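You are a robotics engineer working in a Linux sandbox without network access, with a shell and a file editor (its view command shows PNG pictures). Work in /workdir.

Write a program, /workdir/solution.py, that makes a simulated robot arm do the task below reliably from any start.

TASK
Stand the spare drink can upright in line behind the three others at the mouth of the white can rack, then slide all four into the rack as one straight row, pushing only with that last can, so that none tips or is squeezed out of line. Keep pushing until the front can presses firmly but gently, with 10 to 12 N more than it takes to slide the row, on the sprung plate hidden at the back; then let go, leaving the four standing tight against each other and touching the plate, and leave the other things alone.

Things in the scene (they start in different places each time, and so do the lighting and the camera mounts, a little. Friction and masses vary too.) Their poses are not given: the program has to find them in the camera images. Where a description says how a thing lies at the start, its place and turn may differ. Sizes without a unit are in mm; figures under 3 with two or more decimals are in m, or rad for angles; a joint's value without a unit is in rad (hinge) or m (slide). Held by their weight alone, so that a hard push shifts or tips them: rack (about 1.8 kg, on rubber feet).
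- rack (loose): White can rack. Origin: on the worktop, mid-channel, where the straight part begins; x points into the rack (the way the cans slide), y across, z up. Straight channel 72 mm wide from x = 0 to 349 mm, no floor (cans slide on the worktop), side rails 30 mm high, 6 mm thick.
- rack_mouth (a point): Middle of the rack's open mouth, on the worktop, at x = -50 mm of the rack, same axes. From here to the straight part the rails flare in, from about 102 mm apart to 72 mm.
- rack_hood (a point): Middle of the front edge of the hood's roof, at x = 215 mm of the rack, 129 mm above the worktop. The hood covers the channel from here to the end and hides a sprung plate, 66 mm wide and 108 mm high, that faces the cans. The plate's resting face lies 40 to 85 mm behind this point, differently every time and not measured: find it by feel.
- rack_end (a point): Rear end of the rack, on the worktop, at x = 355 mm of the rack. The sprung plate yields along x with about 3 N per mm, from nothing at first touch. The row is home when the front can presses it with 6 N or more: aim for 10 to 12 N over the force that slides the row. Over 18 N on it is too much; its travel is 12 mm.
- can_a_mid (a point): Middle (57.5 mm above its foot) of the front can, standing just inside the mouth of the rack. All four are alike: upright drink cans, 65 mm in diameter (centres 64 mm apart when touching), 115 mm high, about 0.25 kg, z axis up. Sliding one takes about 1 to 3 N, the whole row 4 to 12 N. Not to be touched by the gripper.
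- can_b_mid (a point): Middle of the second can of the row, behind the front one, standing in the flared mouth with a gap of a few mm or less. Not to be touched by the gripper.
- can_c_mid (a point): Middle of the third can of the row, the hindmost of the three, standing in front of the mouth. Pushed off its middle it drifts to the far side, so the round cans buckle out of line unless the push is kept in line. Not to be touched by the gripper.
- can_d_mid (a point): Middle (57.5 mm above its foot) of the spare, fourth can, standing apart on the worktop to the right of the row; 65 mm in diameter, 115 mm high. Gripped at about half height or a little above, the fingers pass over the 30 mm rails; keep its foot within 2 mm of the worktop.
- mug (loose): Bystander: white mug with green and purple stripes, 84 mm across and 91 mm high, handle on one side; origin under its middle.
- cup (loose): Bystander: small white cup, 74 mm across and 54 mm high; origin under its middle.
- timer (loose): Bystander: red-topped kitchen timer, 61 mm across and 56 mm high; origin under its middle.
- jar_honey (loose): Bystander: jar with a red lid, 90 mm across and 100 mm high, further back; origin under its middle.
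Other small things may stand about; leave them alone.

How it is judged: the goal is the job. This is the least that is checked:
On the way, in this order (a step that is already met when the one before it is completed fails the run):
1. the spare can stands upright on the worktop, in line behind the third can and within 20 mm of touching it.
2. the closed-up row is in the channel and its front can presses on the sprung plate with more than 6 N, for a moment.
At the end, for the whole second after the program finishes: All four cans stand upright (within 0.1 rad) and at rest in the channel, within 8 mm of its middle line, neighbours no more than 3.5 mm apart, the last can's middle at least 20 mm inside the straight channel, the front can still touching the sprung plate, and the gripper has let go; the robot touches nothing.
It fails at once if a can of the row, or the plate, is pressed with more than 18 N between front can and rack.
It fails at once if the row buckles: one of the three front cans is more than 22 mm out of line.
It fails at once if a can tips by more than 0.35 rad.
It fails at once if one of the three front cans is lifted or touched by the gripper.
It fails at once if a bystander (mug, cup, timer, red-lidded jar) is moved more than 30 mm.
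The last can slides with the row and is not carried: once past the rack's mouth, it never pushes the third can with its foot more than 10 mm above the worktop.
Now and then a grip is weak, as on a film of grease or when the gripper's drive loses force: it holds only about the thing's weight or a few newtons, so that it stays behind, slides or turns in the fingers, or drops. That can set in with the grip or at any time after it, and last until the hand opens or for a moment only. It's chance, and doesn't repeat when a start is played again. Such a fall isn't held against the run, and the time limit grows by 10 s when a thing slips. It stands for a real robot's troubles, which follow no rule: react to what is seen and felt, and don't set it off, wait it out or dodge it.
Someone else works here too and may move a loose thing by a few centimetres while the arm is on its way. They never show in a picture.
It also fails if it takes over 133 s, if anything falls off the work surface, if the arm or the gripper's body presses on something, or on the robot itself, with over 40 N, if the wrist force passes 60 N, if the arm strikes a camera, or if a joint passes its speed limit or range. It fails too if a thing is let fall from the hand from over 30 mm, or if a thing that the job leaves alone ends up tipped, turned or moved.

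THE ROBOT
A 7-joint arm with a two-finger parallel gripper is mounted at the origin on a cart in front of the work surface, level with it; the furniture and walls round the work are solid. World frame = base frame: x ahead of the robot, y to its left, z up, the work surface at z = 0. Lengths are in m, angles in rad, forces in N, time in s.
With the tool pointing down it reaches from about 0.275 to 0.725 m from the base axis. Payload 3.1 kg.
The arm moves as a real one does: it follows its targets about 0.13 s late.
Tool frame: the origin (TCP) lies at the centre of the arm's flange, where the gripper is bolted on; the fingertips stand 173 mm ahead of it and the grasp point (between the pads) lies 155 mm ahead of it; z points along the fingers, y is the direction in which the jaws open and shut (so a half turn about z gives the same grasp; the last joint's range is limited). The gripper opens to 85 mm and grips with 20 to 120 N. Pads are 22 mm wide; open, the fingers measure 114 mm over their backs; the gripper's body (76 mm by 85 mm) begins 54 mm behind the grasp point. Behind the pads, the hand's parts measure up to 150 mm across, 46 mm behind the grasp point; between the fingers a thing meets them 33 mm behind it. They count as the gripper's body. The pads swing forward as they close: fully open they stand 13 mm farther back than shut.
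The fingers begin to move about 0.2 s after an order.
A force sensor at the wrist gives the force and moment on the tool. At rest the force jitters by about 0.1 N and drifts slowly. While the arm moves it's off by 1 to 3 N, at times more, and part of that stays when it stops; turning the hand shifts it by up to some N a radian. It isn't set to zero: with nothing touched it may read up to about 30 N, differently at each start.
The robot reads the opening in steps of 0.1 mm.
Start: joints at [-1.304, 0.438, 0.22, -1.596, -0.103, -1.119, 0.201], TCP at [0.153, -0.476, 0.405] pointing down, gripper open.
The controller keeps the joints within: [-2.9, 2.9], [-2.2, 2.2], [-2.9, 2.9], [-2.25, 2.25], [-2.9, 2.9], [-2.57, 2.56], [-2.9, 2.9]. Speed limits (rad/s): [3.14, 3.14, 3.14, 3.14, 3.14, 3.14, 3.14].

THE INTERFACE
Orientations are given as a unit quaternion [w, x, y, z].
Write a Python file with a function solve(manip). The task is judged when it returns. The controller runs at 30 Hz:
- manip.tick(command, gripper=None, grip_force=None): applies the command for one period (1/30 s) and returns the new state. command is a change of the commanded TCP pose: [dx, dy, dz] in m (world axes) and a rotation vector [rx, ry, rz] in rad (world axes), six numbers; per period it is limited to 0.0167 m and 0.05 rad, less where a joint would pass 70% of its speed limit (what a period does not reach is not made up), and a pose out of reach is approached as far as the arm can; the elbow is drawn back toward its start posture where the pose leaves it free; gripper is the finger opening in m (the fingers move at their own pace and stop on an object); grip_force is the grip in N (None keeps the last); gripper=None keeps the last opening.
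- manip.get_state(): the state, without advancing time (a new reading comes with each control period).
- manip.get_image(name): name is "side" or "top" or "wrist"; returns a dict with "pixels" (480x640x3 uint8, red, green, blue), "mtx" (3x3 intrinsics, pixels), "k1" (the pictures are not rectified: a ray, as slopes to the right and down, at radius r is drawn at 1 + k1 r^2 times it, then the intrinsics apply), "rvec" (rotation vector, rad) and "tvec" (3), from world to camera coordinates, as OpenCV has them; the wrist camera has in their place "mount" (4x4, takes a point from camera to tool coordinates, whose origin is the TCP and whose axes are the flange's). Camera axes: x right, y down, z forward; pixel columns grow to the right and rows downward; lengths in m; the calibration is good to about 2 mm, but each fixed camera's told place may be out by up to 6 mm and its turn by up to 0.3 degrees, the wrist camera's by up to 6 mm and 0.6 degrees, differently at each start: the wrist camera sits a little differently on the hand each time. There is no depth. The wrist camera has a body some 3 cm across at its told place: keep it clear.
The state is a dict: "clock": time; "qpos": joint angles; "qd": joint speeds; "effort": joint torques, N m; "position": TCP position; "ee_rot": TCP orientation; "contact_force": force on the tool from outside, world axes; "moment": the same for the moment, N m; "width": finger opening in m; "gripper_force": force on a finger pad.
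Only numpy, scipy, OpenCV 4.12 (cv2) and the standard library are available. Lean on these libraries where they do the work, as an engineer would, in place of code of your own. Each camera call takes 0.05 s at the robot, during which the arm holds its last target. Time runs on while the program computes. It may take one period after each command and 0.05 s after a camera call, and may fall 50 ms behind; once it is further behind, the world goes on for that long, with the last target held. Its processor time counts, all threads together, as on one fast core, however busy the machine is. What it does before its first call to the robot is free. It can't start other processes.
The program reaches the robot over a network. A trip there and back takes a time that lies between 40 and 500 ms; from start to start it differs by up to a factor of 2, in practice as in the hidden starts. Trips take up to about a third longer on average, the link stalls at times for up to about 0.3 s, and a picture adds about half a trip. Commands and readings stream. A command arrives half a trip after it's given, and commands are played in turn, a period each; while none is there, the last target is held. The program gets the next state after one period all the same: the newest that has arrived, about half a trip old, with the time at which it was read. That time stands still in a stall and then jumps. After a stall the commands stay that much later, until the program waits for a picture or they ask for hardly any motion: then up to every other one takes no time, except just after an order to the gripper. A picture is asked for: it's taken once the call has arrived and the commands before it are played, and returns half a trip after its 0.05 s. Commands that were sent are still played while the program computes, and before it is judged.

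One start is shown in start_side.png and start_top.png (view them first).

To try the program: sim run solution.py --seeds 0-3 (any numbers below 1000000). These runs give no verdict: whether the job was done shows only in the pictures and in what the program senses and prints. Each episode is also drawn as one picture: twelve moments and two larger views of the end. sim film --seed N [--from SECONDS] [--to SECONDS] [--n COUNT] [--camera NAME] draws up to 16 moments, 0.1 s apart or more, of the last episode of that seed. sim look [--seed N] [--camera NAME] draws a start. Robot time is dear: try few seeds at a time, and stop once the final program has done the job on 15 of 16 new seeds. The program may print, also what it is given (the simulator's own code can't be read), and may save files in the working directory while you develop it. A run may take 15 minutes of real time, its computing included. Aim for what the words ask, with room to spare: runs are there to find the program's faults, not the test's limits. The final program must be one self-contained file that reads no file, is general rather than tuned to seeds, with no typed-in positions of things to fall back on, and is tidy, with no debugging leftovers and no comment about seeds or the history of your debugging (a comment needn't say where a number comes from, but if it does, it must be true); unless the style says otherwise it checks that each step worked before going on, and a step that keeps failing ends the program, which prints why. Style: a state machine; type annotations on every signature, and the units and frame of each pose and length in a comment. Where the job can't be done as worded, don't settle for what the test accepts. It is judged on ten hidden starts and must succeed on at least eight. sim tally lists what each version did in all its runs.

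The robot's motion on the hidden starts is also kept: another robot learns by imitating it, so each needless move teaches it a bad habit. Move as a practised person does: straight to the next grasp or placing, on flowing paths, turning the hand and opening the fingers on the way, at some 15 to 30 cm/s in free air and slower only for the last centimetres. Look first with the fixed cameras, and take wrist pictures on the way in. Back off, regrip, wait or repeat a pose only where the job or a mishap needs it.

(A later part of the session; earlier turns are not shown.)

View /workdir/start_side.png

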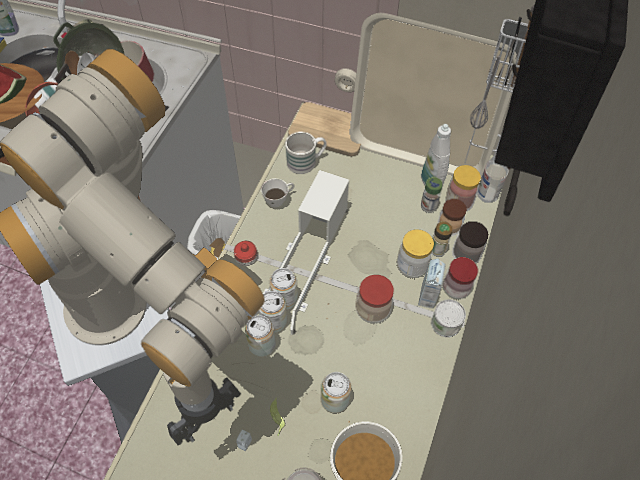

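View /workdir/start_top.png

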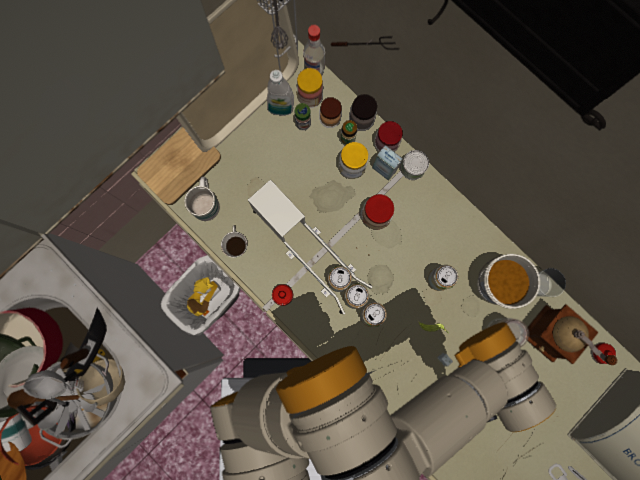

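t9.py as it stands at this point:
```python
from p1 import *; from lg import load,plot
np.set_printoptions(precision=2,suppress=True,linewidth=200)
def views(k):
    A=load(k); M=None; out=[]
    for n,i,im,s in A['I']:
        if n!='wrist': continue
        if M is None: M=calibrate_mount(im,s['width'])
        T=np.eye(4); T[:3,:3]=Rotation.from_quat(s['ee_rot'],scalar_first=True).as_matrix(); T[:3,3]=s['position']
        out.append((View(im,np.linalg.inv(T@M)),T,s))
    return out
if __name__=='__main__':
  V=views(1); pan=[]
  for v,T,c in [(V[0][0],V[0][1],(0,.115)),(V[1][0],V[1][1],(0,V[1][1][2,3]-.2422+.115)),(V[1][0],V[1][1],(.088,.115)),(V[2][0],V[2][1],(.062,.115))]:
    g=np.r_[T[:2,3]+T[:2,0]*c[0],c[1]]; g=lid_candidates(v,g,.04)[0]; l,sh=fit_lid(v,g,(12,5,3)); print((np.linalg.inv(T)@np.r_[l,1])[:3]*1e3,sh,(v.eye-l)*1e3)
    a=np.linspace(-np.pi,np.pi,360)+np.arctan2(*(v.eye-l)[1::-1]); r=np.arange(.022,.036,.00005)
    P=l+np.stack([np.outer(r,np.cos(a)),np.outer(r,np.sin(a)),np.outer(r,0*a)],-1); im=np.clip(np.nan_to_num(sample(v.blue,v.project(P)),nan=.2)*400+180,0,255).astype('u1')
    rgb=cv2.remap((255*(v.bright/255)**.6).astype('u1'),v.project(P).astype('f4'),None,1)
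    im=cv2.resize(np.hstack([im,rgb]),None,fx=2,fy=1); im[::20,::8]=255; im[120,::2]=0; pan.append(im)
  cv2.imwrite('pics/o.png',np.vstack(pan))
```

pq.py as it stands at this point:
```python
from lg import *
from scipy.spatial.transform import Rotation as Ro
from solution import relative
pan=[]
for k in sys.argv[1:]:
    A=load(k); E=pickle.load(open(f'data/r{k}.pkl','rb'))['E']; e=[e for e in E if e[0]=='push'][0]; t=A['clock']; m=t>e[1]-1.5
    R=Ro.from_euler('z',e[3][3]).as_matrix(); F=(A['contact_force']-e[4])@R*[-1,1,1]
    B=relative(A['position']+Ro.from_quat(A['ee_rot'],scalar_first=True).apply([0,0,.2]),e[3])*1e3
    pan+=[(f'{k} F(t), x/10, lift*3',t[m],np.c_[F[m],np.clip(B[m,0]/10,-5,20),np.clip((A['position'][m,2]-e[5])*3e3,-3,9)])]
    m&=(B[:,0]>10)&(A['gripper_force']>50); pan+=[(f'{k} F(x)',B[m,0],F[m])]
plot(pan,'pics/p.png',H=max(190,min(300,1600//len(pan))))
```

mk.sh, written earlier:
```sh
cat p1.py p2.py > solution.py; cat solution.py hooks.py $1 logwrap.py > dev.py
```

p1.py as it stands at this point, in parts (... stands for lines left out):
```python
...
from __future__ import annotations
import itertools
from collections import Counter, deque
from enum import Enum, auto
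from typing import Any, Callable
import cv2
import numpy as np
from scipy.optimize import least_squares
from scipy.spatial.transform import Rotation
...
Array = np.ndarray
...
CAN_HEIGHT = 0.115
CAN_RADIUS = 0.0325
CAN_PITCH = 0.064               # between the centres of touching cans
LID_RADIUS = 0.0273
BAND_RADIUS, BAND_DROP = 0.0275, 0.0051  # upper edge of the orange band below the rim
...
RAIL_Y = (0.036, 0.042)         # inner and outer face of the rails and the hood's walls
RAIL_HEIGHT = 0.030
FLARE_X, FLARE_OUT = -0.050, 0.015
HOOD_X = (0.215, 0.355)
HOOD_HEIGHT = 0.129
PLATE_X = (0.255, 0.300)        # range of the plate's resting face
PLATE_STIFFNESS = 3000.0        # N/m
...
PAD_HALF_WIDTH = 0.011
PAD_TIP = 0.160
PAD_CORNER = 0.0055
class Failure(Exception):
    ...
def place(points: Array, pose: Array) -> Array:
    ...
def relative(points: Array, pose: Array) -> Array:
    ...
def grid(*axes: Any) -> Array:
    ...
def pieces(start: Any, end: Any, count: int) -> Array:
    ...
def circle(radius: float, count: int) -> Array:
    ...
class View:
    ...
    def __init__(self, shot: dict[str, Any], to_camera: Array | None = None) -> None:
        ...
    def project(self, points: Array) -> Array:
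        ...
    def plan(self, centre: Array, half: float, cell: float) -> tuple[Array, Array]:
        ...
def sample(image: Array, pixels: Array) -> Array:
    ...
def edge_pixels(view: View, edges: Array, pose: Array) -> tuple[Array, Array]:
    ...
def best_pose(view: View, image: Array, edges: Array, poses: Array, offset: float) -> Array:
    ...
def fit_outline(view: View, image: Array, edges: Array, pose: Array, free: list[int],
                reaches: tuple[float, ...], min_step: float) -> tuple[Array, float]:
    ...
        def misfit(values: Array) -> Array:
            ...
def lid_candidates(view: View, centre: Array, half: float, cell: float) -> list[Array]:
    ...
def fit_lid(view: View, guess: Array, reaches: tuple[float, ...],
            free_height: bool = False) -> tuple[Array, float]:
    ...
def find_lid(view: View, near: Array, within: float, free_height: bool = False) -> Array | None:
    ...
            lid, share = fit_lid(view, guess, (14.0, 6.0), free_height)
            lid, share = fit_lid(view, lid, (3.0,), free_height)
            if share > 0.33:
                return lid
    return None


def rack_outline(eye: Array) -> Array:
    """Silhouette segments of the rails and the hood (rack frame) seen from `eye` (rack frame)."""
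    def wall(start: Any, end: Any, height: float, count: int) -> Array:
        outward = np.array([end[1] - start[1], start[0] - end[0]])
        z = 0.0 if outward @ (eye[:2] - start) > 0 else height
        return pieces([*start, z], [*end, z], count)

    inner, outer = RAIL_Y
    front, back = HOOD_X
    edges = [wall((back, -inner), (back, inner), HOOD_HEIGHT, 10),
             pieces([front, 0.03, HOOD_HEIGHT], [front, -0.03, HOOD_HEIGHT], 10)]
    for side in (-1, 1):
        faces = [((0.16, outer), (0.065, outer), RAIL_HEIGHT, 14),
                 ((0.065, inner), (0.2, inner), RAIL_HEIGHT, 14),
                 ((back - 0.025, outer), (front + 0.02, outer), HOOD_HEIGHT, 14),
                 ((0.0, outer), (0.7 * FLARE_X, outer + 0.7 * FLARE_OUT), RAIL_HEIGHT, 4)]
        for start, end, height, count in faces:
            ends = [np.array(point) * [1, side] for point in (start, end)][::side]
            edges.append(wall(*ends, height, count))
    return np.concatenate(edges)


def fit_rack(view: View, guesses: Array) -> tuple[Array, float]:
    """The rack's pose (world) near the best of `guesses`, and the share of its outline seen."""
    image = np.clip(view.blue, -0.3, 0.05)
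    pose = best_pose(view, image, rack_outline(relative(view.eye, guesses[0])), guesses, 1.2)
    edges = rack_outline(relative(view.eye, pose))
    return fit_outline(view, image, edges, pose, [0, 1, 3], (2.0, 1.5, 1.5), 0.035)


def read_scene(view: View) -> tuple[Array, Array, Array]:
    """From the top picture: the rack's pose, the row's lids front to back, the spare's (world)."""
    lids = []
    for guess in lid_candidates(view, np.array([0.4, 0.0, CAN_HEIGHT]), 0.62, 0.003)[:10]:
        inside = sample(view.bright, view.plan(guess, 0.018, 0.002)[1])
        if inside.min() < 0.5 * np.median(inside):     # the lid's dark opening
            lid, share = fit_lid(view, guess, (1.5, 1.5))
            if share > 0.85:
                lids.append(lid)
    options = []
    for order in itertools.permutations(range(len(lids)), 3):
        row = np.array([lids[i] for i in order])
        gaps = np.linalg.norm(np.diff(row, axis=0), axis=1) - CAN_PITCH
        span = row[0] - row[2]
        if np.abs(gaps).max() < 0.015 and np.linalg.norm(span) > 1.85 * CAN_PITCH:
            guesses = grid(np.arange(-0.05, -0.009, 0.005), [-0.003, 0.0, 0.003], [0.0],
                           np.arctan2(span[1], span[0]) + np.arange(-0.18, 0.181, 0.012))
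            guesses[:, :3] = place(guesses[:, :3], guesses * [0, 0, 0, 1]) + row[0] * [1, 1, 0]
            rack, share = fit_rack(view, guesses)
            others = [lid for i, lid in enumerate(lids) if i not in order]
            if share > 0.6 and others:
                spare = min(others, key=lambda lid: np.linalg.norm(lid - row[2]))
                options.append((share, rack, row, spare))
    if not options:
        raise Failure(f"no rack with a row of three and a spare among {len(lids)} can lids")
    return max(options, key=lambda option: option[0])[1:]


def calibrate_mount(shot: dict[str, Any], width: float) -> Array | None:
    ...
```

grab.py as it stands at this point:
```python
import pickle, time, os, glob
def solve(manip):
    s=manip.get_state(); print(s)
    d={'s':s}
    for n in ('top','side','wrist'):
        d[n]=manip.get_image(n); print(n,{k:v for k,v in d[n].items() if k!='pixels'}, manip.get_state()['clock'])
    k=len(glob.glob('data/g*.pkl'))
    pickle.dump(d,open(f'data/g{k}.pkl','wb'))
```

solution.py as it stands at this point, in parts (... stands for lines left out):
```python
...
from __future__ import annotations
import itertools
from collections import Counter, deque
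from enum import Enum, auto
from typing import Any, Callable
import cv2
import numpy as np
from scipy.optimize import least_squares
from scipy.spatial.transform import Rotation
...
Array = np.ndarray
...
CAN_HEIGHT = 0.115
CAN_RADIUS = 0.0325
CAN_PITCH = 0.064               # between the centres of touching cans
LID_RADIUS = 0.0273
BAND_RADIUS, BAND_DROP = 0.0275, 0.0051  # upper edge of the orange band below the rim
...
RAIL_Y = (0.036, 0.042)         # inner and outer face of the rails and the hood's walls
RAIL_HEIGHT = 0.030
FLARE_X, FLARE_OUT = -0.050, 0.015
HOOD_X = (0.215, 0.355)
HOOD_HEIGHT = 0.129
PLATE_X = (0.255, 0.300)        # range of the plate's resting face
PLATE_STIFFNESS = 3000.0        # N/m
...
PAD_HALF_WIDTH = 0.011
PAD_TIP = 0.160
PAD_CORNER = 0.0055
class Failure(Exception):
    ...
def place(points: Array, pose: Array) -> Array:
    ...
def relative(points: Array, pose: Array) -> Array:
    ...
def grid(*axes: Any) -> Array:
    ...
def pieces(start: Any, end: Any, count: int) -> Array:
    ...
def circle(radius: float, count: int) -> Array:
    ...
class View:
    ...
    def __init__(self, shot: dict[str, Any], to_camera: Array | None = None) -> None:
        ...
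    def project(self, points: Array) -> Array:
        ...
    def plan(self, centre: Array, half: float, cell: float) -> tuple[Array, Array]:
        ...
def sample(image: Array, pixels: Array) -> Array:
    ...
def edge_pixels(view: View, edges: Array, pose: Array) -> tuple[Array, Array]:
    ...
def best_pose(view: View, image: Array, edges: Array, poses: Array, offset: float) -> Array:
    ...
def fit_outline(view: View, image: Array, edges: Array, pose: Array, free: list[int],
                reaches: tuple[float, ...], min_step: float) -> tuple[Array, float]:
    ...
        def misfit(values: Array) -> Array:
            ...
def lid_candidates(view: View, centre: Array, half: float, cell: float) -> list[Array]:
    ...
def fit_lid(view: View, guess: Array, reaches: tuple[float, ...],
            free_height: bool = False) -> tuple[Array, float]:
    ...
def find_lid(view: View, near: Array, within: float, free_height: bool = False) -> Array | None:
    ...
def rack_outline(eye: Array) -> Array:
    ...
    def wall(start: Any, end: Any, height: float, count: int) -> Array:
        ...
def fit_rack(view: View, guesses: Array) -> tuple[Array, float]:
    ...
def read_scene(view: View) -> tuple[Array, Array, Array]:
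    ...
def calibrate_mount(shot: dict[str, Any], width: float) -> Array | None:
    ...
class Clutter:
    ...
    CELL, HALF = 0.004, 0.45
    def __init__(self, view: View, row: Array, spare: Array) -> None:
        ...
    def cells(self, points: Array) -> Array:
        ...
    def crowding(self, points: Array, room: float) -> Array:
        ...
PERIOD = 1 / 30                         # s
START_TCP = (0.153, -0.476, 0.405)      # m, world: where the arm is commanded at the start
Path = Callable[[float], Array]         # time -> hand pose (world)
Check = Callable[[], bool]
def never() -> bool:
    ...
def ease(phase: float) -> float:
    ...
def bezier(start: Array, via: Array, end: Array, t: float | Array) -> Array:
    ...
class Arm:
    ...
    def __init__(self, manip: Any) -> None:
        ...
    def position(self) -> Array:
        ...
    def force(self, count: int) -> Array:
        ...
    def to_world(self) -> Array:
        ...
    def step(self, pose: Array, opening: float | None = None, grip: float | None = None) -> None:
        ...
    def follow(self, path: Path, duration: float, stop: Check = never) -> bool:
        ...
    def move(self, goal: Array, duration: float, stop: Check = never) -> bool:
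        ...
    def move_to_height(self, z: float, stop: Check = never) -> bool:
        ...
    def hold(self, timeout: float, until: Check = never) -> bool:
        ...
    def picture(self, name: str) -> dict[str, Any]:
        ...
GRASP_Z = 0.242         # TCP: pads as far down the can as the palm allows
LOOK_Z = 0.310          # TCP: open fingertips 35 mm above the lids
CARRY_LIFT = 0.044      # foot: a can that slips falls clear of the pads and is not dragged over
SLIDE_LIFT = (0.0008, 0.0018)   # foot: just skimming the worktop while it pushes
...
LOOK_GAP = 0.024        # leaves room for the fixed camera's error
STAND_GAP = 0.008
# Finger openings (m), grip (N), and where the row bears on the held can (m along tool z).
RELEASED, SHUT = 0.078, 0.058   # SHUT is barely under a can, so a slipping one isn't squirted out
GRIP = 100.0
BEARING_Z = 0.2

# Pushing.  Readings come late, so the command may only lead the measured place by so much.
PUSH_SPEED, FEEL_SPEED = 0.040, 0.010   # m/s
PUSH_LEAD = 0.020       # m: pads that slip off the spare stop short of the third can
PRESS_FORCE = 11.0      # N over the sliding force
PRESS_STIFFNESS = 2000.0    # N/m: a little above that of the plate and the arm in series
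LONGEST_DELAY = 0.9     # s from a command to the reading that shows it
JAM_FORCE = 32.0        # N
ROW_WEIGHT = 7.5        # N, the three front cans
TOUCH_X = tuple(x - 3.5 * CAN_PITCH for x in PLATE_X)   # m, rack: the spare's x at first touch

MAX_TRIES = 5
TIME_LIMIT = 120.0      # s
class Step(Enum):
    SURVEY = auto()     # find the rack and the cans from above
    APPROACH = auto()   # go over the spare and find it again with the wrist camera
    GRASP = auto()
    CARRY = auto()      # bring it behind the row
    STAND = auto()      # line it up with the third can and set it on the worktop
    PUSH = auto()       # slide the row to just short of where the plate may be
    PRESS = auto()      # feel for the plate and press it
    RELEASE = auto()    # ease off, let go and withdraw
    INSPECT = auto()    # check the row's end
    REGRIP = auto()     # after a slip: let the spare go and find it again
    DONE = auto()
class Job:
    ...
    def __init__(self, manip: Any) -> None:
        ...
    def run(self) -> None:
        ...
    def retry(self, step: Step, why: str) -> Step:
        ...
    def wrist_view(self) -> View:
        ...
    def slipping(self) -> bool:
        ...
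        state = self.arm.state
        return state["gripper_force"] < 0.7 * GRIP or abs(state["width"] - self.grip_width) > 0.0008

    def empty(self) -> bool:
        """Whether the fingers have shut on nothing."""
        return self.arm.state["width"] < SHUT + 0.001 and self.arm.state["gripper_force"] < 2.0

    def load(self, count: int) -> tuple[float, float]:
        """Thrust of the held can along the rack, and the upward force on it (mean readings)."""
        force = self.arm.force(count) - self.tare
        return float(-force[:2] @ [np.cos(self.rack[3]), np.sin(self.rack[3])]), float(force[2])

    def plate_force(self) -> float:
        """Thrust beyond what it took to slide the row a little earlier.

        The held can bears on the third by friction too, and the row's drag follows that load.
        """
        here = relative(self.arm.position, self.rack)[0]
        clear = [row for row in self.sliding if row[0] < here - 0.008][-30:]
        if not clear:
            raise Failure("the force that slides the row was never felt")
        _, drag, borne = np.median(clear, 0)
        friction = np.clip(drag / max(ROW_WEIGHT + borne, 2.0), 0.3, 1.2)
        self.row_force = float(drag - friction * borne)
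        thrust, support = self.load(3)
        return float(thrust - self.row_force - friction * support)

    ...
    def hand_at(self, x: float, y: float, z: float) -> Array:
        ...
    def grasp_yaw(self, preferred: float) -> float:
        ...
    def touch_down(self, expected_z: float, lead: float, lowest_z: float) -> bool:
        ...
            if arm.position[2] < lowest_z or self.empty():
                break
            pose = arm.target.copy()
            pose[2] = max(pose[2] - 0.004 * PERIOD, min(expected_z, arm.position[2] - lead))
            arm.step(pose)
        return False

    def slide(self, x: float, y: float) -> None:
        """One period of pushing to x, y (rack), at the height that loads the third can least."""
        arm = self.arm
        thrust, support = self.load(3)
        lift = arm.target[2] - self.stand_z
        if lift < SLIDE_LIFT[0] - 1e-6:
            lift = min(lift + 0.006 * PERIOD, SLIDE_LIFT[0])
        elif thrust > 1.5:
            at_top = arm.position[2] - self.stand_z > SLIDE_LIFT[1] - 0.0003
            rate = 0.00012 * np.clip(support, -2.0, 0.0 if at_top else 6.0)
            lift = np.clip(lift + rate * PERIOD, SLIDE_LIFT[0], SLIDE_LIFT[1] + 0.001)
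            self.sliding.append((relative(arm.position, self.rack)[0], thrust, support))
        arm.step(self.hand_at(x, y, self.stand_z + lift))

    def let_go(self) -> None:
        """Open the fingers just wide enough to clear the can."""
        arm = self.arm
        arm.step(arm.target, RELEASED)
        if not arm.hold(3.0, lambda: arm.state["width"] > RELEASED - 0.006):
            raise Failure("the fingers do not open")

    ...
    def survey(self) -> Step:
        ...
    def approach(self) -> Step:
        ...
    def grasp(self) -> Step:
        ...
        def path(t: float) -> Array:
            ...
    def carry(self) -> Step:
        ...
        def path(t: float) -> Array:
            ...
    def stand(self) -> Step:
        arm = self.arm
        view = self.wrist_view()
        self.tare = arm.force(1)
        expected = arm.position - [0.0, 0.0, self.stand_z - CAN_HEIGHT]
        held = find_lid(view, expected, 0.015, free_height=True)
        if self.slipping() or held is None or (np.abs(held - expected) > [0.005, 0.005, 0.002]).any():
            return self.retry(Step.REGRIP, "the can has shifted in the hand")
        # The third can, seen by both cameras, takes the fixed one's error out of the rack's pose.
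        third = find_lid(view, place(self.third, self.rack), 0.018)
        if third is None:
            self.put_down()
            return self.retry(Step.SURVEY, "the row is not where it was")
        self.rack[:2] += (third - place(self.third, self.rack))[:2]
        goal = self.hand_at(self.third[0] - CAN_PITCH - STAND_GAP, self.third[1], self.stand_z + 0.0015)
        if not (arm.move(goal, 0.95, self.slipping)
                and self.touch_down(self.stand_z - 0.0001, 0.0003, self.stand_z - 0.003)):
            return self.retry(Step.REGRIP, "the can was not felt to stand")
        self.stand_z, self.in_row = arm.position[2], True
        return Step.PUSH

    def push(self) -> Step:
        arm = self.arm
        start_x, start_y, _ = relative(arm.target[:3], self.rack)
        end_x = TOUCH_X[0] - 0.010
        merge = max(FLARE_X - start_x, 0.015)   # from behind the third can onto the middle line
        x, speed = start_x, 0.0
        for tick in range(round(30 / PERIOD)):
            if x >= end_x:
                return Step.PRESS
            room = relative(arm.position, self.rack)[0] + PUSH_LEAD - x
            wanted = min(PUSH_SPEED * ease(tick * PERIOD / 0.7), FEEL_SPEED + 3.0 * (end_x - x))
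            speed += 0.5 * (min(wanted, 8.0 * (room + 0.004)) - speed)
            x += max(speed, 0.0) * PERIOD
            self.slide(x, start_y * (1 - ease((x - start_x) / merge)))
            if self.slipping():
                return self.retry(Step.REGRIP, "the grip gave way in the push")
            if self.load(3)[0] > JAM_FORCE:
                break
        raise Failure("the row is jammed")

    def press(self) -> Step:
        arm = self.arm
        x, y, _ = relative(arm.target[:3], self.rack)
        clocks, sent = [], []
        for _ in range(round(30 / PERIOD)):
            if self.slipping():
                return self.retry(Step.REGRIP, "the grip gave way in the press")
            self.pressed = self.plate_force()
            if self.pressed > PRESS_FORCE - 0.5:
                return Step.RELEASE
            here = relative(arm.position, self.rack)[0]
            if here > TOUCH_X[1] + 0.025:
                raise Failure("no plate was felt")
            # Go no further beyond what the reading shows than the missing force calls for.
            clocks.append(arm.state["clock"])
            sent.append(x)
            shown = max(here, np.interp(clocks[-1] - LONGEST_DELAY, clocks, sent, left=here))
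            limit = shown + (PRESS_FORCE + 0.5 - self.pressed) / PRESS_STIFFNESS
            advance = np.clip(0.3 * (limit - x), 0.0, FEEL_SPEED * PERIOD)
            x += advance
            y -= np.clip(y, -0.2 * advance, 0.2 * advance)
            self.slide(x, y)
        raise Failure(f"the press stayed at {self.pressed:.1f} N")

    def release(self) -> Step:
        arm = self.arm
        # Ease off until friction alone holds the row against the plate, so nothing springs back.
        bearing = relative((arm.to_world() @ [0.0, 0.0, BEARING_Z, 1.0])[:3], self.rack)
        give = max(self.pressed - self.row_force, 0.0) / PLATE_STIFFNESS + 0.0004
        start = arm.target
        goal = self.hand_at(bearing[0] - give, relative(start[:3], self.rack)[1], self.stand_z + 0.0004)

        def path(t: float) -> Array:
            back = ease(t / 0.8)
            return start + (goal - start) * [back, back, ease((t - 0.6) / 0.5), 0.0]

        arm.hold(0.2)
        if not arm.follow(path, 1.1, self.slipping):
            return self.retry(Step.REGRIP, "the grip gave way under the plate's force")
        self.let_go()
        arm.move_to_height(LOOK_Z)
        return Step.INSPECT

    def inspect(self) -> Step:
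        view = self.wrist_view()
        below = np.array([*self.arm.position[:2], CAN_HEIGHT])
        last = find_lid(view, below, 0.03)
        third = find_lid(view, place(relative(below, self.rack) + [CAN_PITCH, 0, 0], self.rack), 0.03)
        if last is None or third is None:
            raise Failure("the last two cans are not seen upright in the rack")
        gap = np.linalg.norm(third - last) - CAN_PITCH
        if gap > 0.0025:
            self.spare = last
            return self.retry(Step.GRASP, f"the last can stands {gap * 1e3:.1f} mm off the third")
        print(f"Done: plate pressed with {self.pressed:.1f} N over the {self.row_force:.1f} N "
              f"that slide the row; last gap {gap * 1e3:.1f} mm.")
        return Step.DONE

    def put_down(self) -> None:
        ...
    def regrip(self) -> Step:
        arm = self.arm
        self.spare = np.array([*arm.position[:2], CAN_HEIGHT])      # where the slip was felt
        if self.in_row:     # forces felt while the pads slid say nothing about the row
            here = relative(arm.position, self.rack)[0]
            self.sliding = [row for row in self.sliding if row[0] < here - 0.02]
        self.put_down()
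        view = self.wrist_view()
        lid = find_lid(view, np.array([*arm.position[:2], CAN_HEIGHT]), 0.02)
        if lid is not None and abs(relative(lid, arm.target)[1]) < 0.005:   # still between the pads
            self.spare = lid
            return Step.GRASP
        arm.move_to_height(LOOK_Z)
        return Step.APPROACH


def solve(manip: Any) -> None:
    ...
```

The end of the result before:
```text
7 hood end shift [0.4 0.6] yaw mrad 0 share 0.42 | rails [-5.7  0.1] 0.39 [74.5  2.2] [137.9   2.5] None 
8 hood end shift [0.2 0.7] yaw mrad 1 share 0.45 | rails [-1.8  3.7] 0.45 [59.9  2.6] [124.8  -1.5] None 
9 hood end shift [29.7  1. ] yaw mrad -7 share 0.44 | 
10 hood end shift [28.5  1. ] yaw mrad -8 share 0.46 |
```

```bash
cd /workdir; sim tally | tail -4; cat > t12.py <<'E'
from t9 import *; import pickle,sys
ims=[]
for k in sys.argv[1:]:
    v,T,s=views(k)[-1]; R=pickle.load(open(f'data/r{k}.pkl','rb'))['E'][-1][3]
    X,Y=np.meshgrid(np.arange(-.07,.22,.00025),np.arange(.07,-.07,-.00025)); u=v.project(place(np.stack([X,Y,X*0+.03],-1),R))
    im=np.clip(np.nan_to_num(sample(v.blue,u))*500+200,0,255).astype('u1')//2+np.nan_to_num(sample(v.bright,u)).astype('u1')//2; im=cv2.cvtColor(im,8)
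    for y in(-.042,-.036,.036,.042): im[int(round((.07-y)/.00025)),280::4]=(0,0,255)
    for sg in (-1,1):
        for y in (.036,.042):
            for a in np.linspace(0,1,30): im[int(round((.07-sg*(y+.015*a))/.00025)),int(280-200*a)]=(0,0,255)
    ims.append(im)
cv2.imwrite('pics/o.png',np.vstack(ims))
E
python3 t12.py 7 8
```

View /workdir/pics/o.png

```text
version 5, dev.py: 1 runs, on seeds 0; peak wrist force 21 N, highest fall 0 mm, largest shift of a thing to be left alone 0 mm
version 6, dev.py: 3 runs, on seeds 0-2; peak wrist force 22 N, highest fall 0 mm, largest shift of a thing to be left alone 0 mm
version 7, dev.py: 4 runs, on seeds 1-4; peak wrist force 26 N, highest fall 0 mm, largest shift of a thing to be left alone 0 mm
The program as it stands hasn't run.
```

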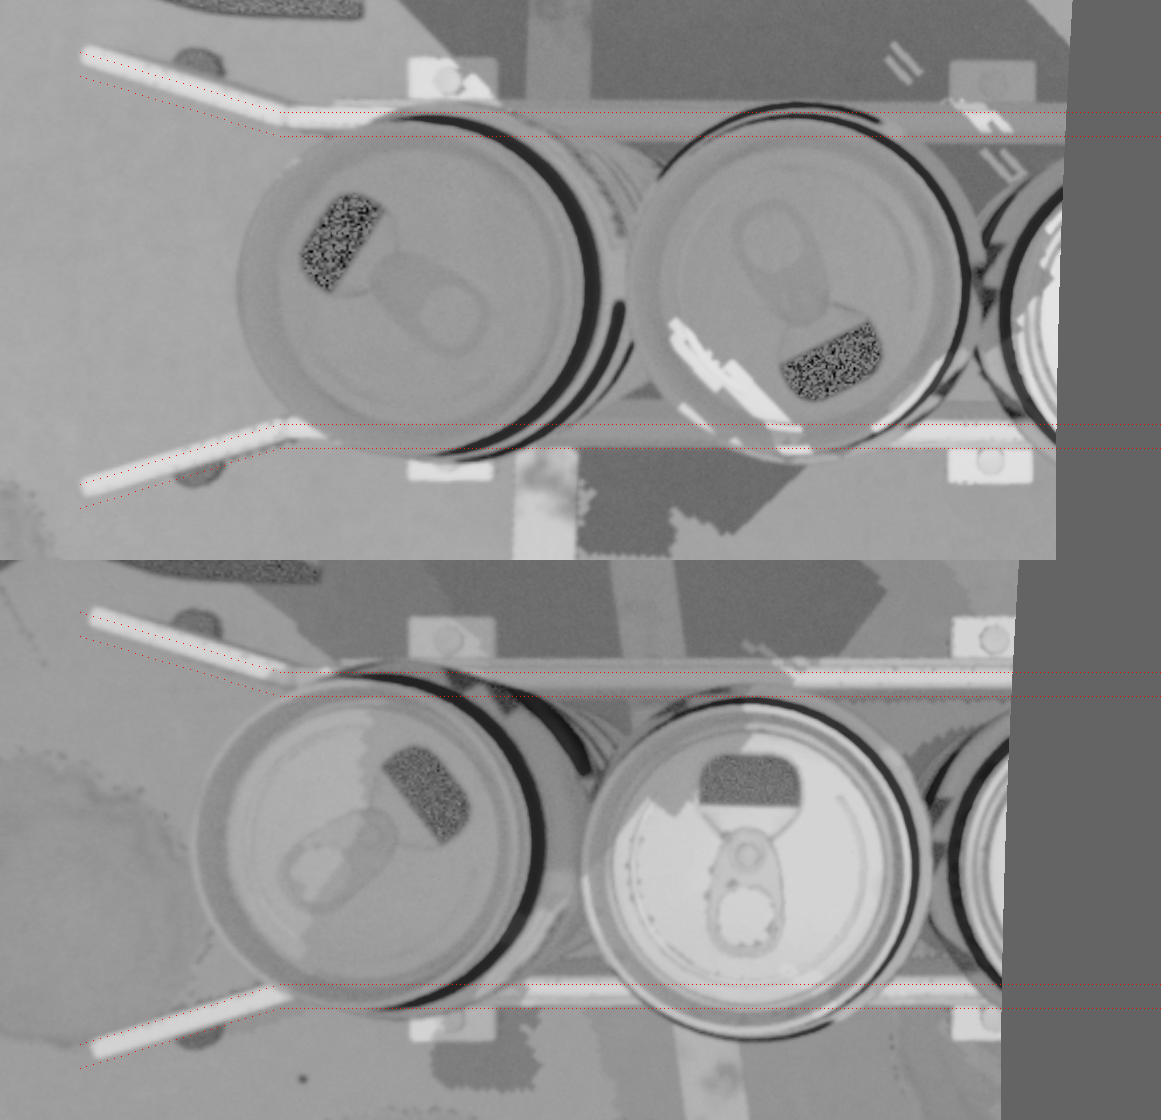

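```bash
cd /workdir; python3 - <<'E'
s=open('p1.py').read()
a=s.index("def rack_outline"); b=s.index("def read_scene")
s=s[:a]+'''def rack_outline() -> Array:
    """Segments round the top faces of the rails and the hood (rack frame)."""
    inner, outer = RAIL_Y
    front, back = HOOD_X
    low, high = RAIL_HEIGHT, HOOD_HEIGHT
    left = np.concatenate([
        pieces((0.16, outer, low), (0.065, outer, low), 16),
        pieces((0.065, inner, low), (0.16, inner, low), 16),
        pieces((0.0, outer, low), (0.7 * FLARE_X, outer + 0.7 * FLARE_OUT, low), 4),
        pieces((back - 0.01, outer, high), (front + 0.01, outer, high), 14),
        pieces((back, 0.0, high), (back, inner, high), 5),
        pieces((front, inner, high), (front, 0.0, high), 5)])
    return np.concatenate([left, left[:, ::-1] * [1, -1, 1]])


def fit_rack(view: View, guesses: Array) -> tuple[Array, float]:
    """The rack's pose (world) near the best of `guesses`, and the share of its outline seen."""
    # Whiteness is nil on the worktop, lit or shaded, and mixes linearly across the thin rails.
    around = view.plan(guesses[0, :3], 0.15, 0.01)[1]
    tint = np.exp(view.blue - np.nanmedian(sample(view.blue, around))) - 1
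    white = (tint * view.bright / np.nanmedian(sample(view.bright, around))).astype(np.float32)
    white, edges = np.clip(white, 0.0, 0.5), rack_outline()
    pose = best_pose(view, white, edges, guesses, 1.2)
    return fit_outline(view, white, edges, pose, [0, 1, 3], (2.0, 1.0, 1.0), 0.03)


'''+s[b:]
open('p1.py','w').write(s)
E
sh mk.sh; cat > t13.py <<'E'
from solution import *; import pickle
np.set_printoptions(precision=1,suppress=True,linewidth=200); R=[]
for k in range(8):
    d=pickle.load(open(f'data/g{k}.pkl','rb')); v=View(d['top']); rack,row,sp=read_scene(v); R.append(relative(row,rack)[:,:2].ravel()*1e3)
    print(k,rack*[1e3,1e3,0,57.3],R[-1],round(fit_rack(v,rack[None])[1],2))
print(np.mean(R,0))
E
python3 t13.py
```

```text
0 [ 472.5 -109.5    0.    35.9] [  29.9    1.5  -38.3    1.8 -104.8   -3.1] 1.0
1 [ 476.3 -212.3    0.    53.1] [  29.2   -0.2  -37.1   -2.9 -104.5    0.7] 1.0
2 [ 411.3 -295.3    0.    37.3] [  27.8    0.4  -39.8   -0.4 -105.9   -1.2] 1.0
3 [ 447.4 -148.7    0.    46.6] [  27.6   -0.1  -37.5   -2.3 -105.4    0.4] 1.0
4 [ 473.9 -225.3    0.    37. ] [  30.5   -0.5  -36.    -0.3 -103.5    0.6] 1.0
5 [ 457.7 -197.5    0.    40.9] [  29.3    0.2  -37.6    2.3 -103.7    2.2] 1.0
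6 [ 421.5 -214.3    0.    42.9] [  29.6    0.8  -37.8   -1.8 -106.1    2.5] 0.97
7 [ 463.7 -144.6    0.    40.1] [  29.1    2.   -37.6   -0.2 -105.2   -0.5] 1.0
[  29.1    0.5  -37.7   -0.5 -104.9    0.2]
```

```bash
cd /workdir; python3 - <<'E'
s=open('p2.py').read()
def rep(a,b):
    global s
    assert a in s,a
    s=s.replace(a,b)
a=s.index("    def load(self"); b=s.index("    def plate_force")
s=s[:a]+'''    def load(self, count: int) -> Array:
        """Mean of the last readings: the held can's thrust, and the leftward and upward force on it."""
        return place(self.arm.force(count) - self.tare, self.rack * [0, 0, 0, -1]) * [-1, 1, 1]

    def progress(self) -> float:
        """Measured x (rack) of the held can where the row bears on it, the wrist's flex included."""
        return float(relative((self.arm.to_world() @ [0.0, 0.0, BEARING_Z, 1.0])[:3], self.rack)[0])

'''+s[b:]
rep('''        here = relative(self.arm.position, self.rack)[0]
        clear = [row for row in self.sliding if row[0] < here - 0.008][-30:]''','''        behind = self.progress() - 0.007
        clear = [row for row in self.sliding if row[0] < behind][-30:]''')
rep("thrust, support = self.load(3)\n        return","thrust, _, support = self.load(3)\n        return")
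a=s.index("    def slide(self"); b=s.index("    def let_go")
s=s[:a]+'''    def slide(self, advance: float) -> None:
        """Push on by `advance` (m) for one period, keeping the push level and in line."""
        arm = self.arm
        x, y, z = relative(arm.target[:3], self.rack)
        thrust, sideways, support = self.load(3)
        lift = z - self.stand_z
        if lift < SLIDE_LIFT[0] - 1e-6:
            lift = min(lift + 0.006 * PERIOD, SLIDE_LIFT[0])
        elif thrust > 1.5:
            # Rise while friction presses the third can down, which would add to its drag.
            at_top = arm.position[2] - self.stand_z > SLIDE_LIFT[1] - 0.0003
            rate = 0.00012 * np.clip(support, -2.0, 0.0 if at_top else 6.0)
            lift = np.clip(lift + rate * PERIOD, SLIDE_LIFT[0], SLIDE_LIFT[1] + 0.001)
            # A third can that strays to one side shoves the held one to the other: follow it.
            y -= advance * STEER_GAIN * (sideways - np.clip(sideways, -0.7, 0.7))
            self.sliding.append((self.progress(), thrust, support))
        play = CHANNEL_PLAY + max(0.0, -0.03 - x) * 0.06
        y -= np.clip(y - np.clip(y, -play, play), -0.2 * advance, 0.2 * advance)
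        arm.step(self.hand_at(x + advance, y, self.stand_z + lift))

'''+s[b:]
a=s.index("    def push(self"); b=s.index("    def inspect")
s=s[:a]+'''    def push(self) -> Step:
        arm = self.arm
        end_x, speed = TOUCH_X[0] - 0.009, 0.0
        for tick in range(round(30 / PERIOD)):
            x = relative(arm.target[:3], self.rack)[0]
            if x >= end_x:
                return Step.PRESS
            wanted = min(PUSH_SPEED * ease(tick * PERIOD / 0.7), FEEL_SPEED + 3.0 * (end_x - x),
                         8.0 * (self.progress() + PUSH_LEAD - x))
            speed += 0.5 * (max(wanted, 0.0) - speed)
            self.slide(speed * PERIOD)
            if self.slipping():
                return self.retry(Step.REGRIP, "the grip gave way in the push")
            if self.load(3)[0] > JAM_FORCE:
                break
        raise Failure("the row is jammed")

    def press(self) -> Step:
        arm = self.arm
        clocks, sent = [], []
        half_way = self.progress()      # last place with under half of the force on the plate
        for _ in range(round(30 / PERIOD)):
            if self.slipping():
                return self.retry(Step.REGRIP, "the grip gave way in the press")
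            here, self.pressed = self.progress(), self.plate_force()
            if self.pressed > PRESS_FORCE:
                return Step.RELEASE
            if self.pressed < PRESS_FORCE / 2:
                half_way = here
            elif here - half_way > PRESS_FORCE / 2 / PLATE_STIFFNESS + 0.0025:
                return self.retry(Step.RELEASE, "the rack itself gives way short of the full force")
            if here > TOUCH_X[1] + 0.025:
                raise Failure("no plate was felt")
            # Go no further beyond what the reading shows than the missing force calls for.
            clocks.append(arm.state["clock"])
            sent.append(relative(arm.target[:3], self.rack)[0])
            shown = max(relative(arm.position, self.rack)[0],
                        np.interp(clocks[-1] - LONGEST_DELAY, clocks, sent, left=here))
            limit = shown + (PRESS_FORCE + 1.2 - self.pressed) / PRESS_STIFFNESS
            self.slide(np.clip(0.3 * (limit - sent[-1]), 0.0, FEEL_SPEED * PERIOD))
        raise Failure(f"the press stayed at {self.pressed:.1f} N")

    def release(self) -> Step:
        arm = self.arm
        # Ease off until friction alone holds the row against the plate, so nothing springs back.
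        x, y, z = relative(arm.target[:3], self.rack)
        last_x = self.progress() - max(self.pressed - self.row_force, 0.0) / PLATE_STIFFNESS - 0.002
        for tick in range(round(4 / PERIOD)):
            thrust = self.load(3)[0]
            if thrust < 3.0 or x <= last_x:
                break
            x -= min(0.0004 * thrust, 0.006) * ease((tick * PERIOD - 0.15) / 0.3) * PERIOD
            arm.step(self.hand_at(x, y, z))
            if self.slipping():
                return self.retry(Step.REGRIP, "the grip gave way under the plate's force")
        self.let_go()
        arm.move_to_height(LOOK_Z)
        return Step.INSPECT

'''+s[b:]
rep('''PUSH_LEAD = 0.020 ''','''PUSH_LEAD = 0.024 ''')
rep('''PRESS_FORCE = 11.0      # N over the sliding force''','''STEER_GAIN = 0.04       # sideways slope of the push per N of sideways force
CHANNEL_PLAY = 0.0022   # m that the held can may stray from the channel's middle line
PRESS_FORCE = 10.3      # N over the sliding force at which the press stops''')
rep("self.touch_down(self.stand_z - 0.0001, 0.0003,","self.touch_down(self.stand_z, 0.00025,")
rep('''            here = relative(arm.position, self.rack)[0]
            self.sliding = [row for row in self.sliding if row[0] < here - 0.02]''','''            behind = self.progress() - 0.02
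            self.sliding = [row for row in self.sliding if row[0] < behind]''')
open('p2.py','w').write(s)
s=open('chk.py').read()
a=s.index("        ed=np"); b=s.index("        for j in")
s=s[:a]+'''        ed=np.concatenate([pieces((-.005,.0435,.03),(-.045,.0555,.03),12),pieces((-.045,.0495,.03),(-.005,.0375,.03),0+12)]); ed=np.concatenate([ed,ed[:,::-1]*[1,-1,1]])
        p,sh=fit_outline(v,cv2.GaussianBlur(np.clip(v.blue,-.3,.05),(0,0),1)*v.bright/v.bright+v.bright/400,ed[np.r_[:12,24:36]],R,[1],(10,4,2),.04)
        print('flare y',relative(p[:3],R)[1:2]*1e3,round(sh,2),end=' ')
'''+s[b:]
open('chk.py','w').write(s)
E
sh mk.sh; sim run dev.py --seeds 0-2; python3 chk.py 11 12 13; python3 pq.py 11 12 13
```

View /workdir/pics/p.png

```text
seed 0: ran (33.75 s, 0.52 s of it while the program computed)
  peaks (forces smoothed over 0.04 s; joint_speed as a share of its limit): {'wrist_N': 19.12, 'joint_speed': 0.27}
  printed:
      0.0 survey rack [ 472.5 -109.5    0.    35.9] c [-104.8   -3.1] d [-166.1 -264.5] r 0.649
      0.4 approach off [-3.2  2.7] yaw 0.00 cal True err [-0.1 -0.   0.1]
      3.9 grasp w 61.9 z 242.72
      8.2 stand off [-4.5 -1.1] z 242.68
     10.8 push max 12.0 at -132 sup 7.3 med [ 5.2 -0.7]
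     17.4 press x [ 70.6  -2.4 243.9] row 6.0 load [17.3  1.6  0.7]
    Done: plate pressed with 10.7 N over the 6.0 N that slide the row; last gap 0.2 mm.
    log 12
seed 1: ran (31.73 s, 0.38 s of it while the program computed)
  peaks (forces smoothed over 0.04 s; joint_speed as a share of its limit): {'wrist_N': 17.35, 'joint_speed': 0.27}
  printed:
      0.0 survey rack [ 476.3 -212.3    0.    53.1] c [-104.5    0.7] d [ -92.2 -144.2] r 0.653
      0.3 approach off [ 3.7 -7.7] yaw 0.00 cal True err [-0.2 -0.2  0.3]
      3.6 grasp w 61.9 z 242.80
      7.3 stand off [ 3.7 -8.6] z 242.89
      9.5 push max 10.9 at -85 sup 3.3 med [6.2 1. ]
    25.8 s: the rack itself gives way short of the full force; going on with RELEASE
     15.1 press x [ 76.6   2.9 244.4] row 6.0 load [15.7 -1.7  0.4]
    Done: plate pressed with 9.3 N over the 6.0 N that slide the row; last gap 0.8 mm.
    log 11
seed 2: ran (46.24 s, 0.37 s of it while the program computed)
  peaks (forces smoothed over 0.04 s; joint_speed as a share of its limit): {'wrist_N': 28.14, 'joint_speed': 0.21}; upsets: ['can_d was moved 19 mm at 2.8 s']
  printed:
      0.0 survey rack [ 411.3 -295.3    0.    37.3] c [-105.9   -1.2] d [  89.9 -145.5] r 0.673
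      0.3 approach off [10.8 -8.5] yaw 0.00 cal True err [-0.1 -0.1  0.1]
      3.8 grasp w 62.4 z 242.97
    5.9 s: the grip gave way in the carry; going on with REGRIP
      5.9 regrip 
      7.2 grasp w 61.9 z 242.54
    9.4 s: the grip gave way in the carry; going on with REGRIP
      9.4 regrip 
     13.0 grasp w 61.9 z 242.49
     17.1 stand off [-5.9 -1.2] z 242.50
     19.7 push max 9.8 at -159 sup 5.6 med [ 5.6 -0.2]
    Stopped: no plate was felt.
    log 13
seed 0 drawn, picture: /workdir/pics/film_22_0.png
seed 1 drawn, picture: /workdir/pics/film_22_1.png
seed 2 drawn, picture: /workdir/pics/film_22_2.png
3 run
11 hood end shift [5.4 0.3] yaw mrad -12 share 0.36 | flare y [5.6] 0.88 [72.7  3.4] [137.3   7.3] None 
12 hood end shift [ 0.1 -0.2] yaw mrad 1 share 0.44 | flare y [2.5] 1.0 [65.   0.7] [129.1  -2.1] None 
13 hood end shift [31.5  2.9] yaw mrad -3 share 0.5 | 
/workdir/chk.py:17: RuntimeWarning: invalid value encountered in divide
  p,sh=fit_outline(v,cv2.GaussianBlur(np.clip(v.blue,-.3,.05),(0,0),1)*v.bright/v.bright+v.bright/400,ed[np.r_[:12,24:36]],R,[1],(10,4,2),.04)
```

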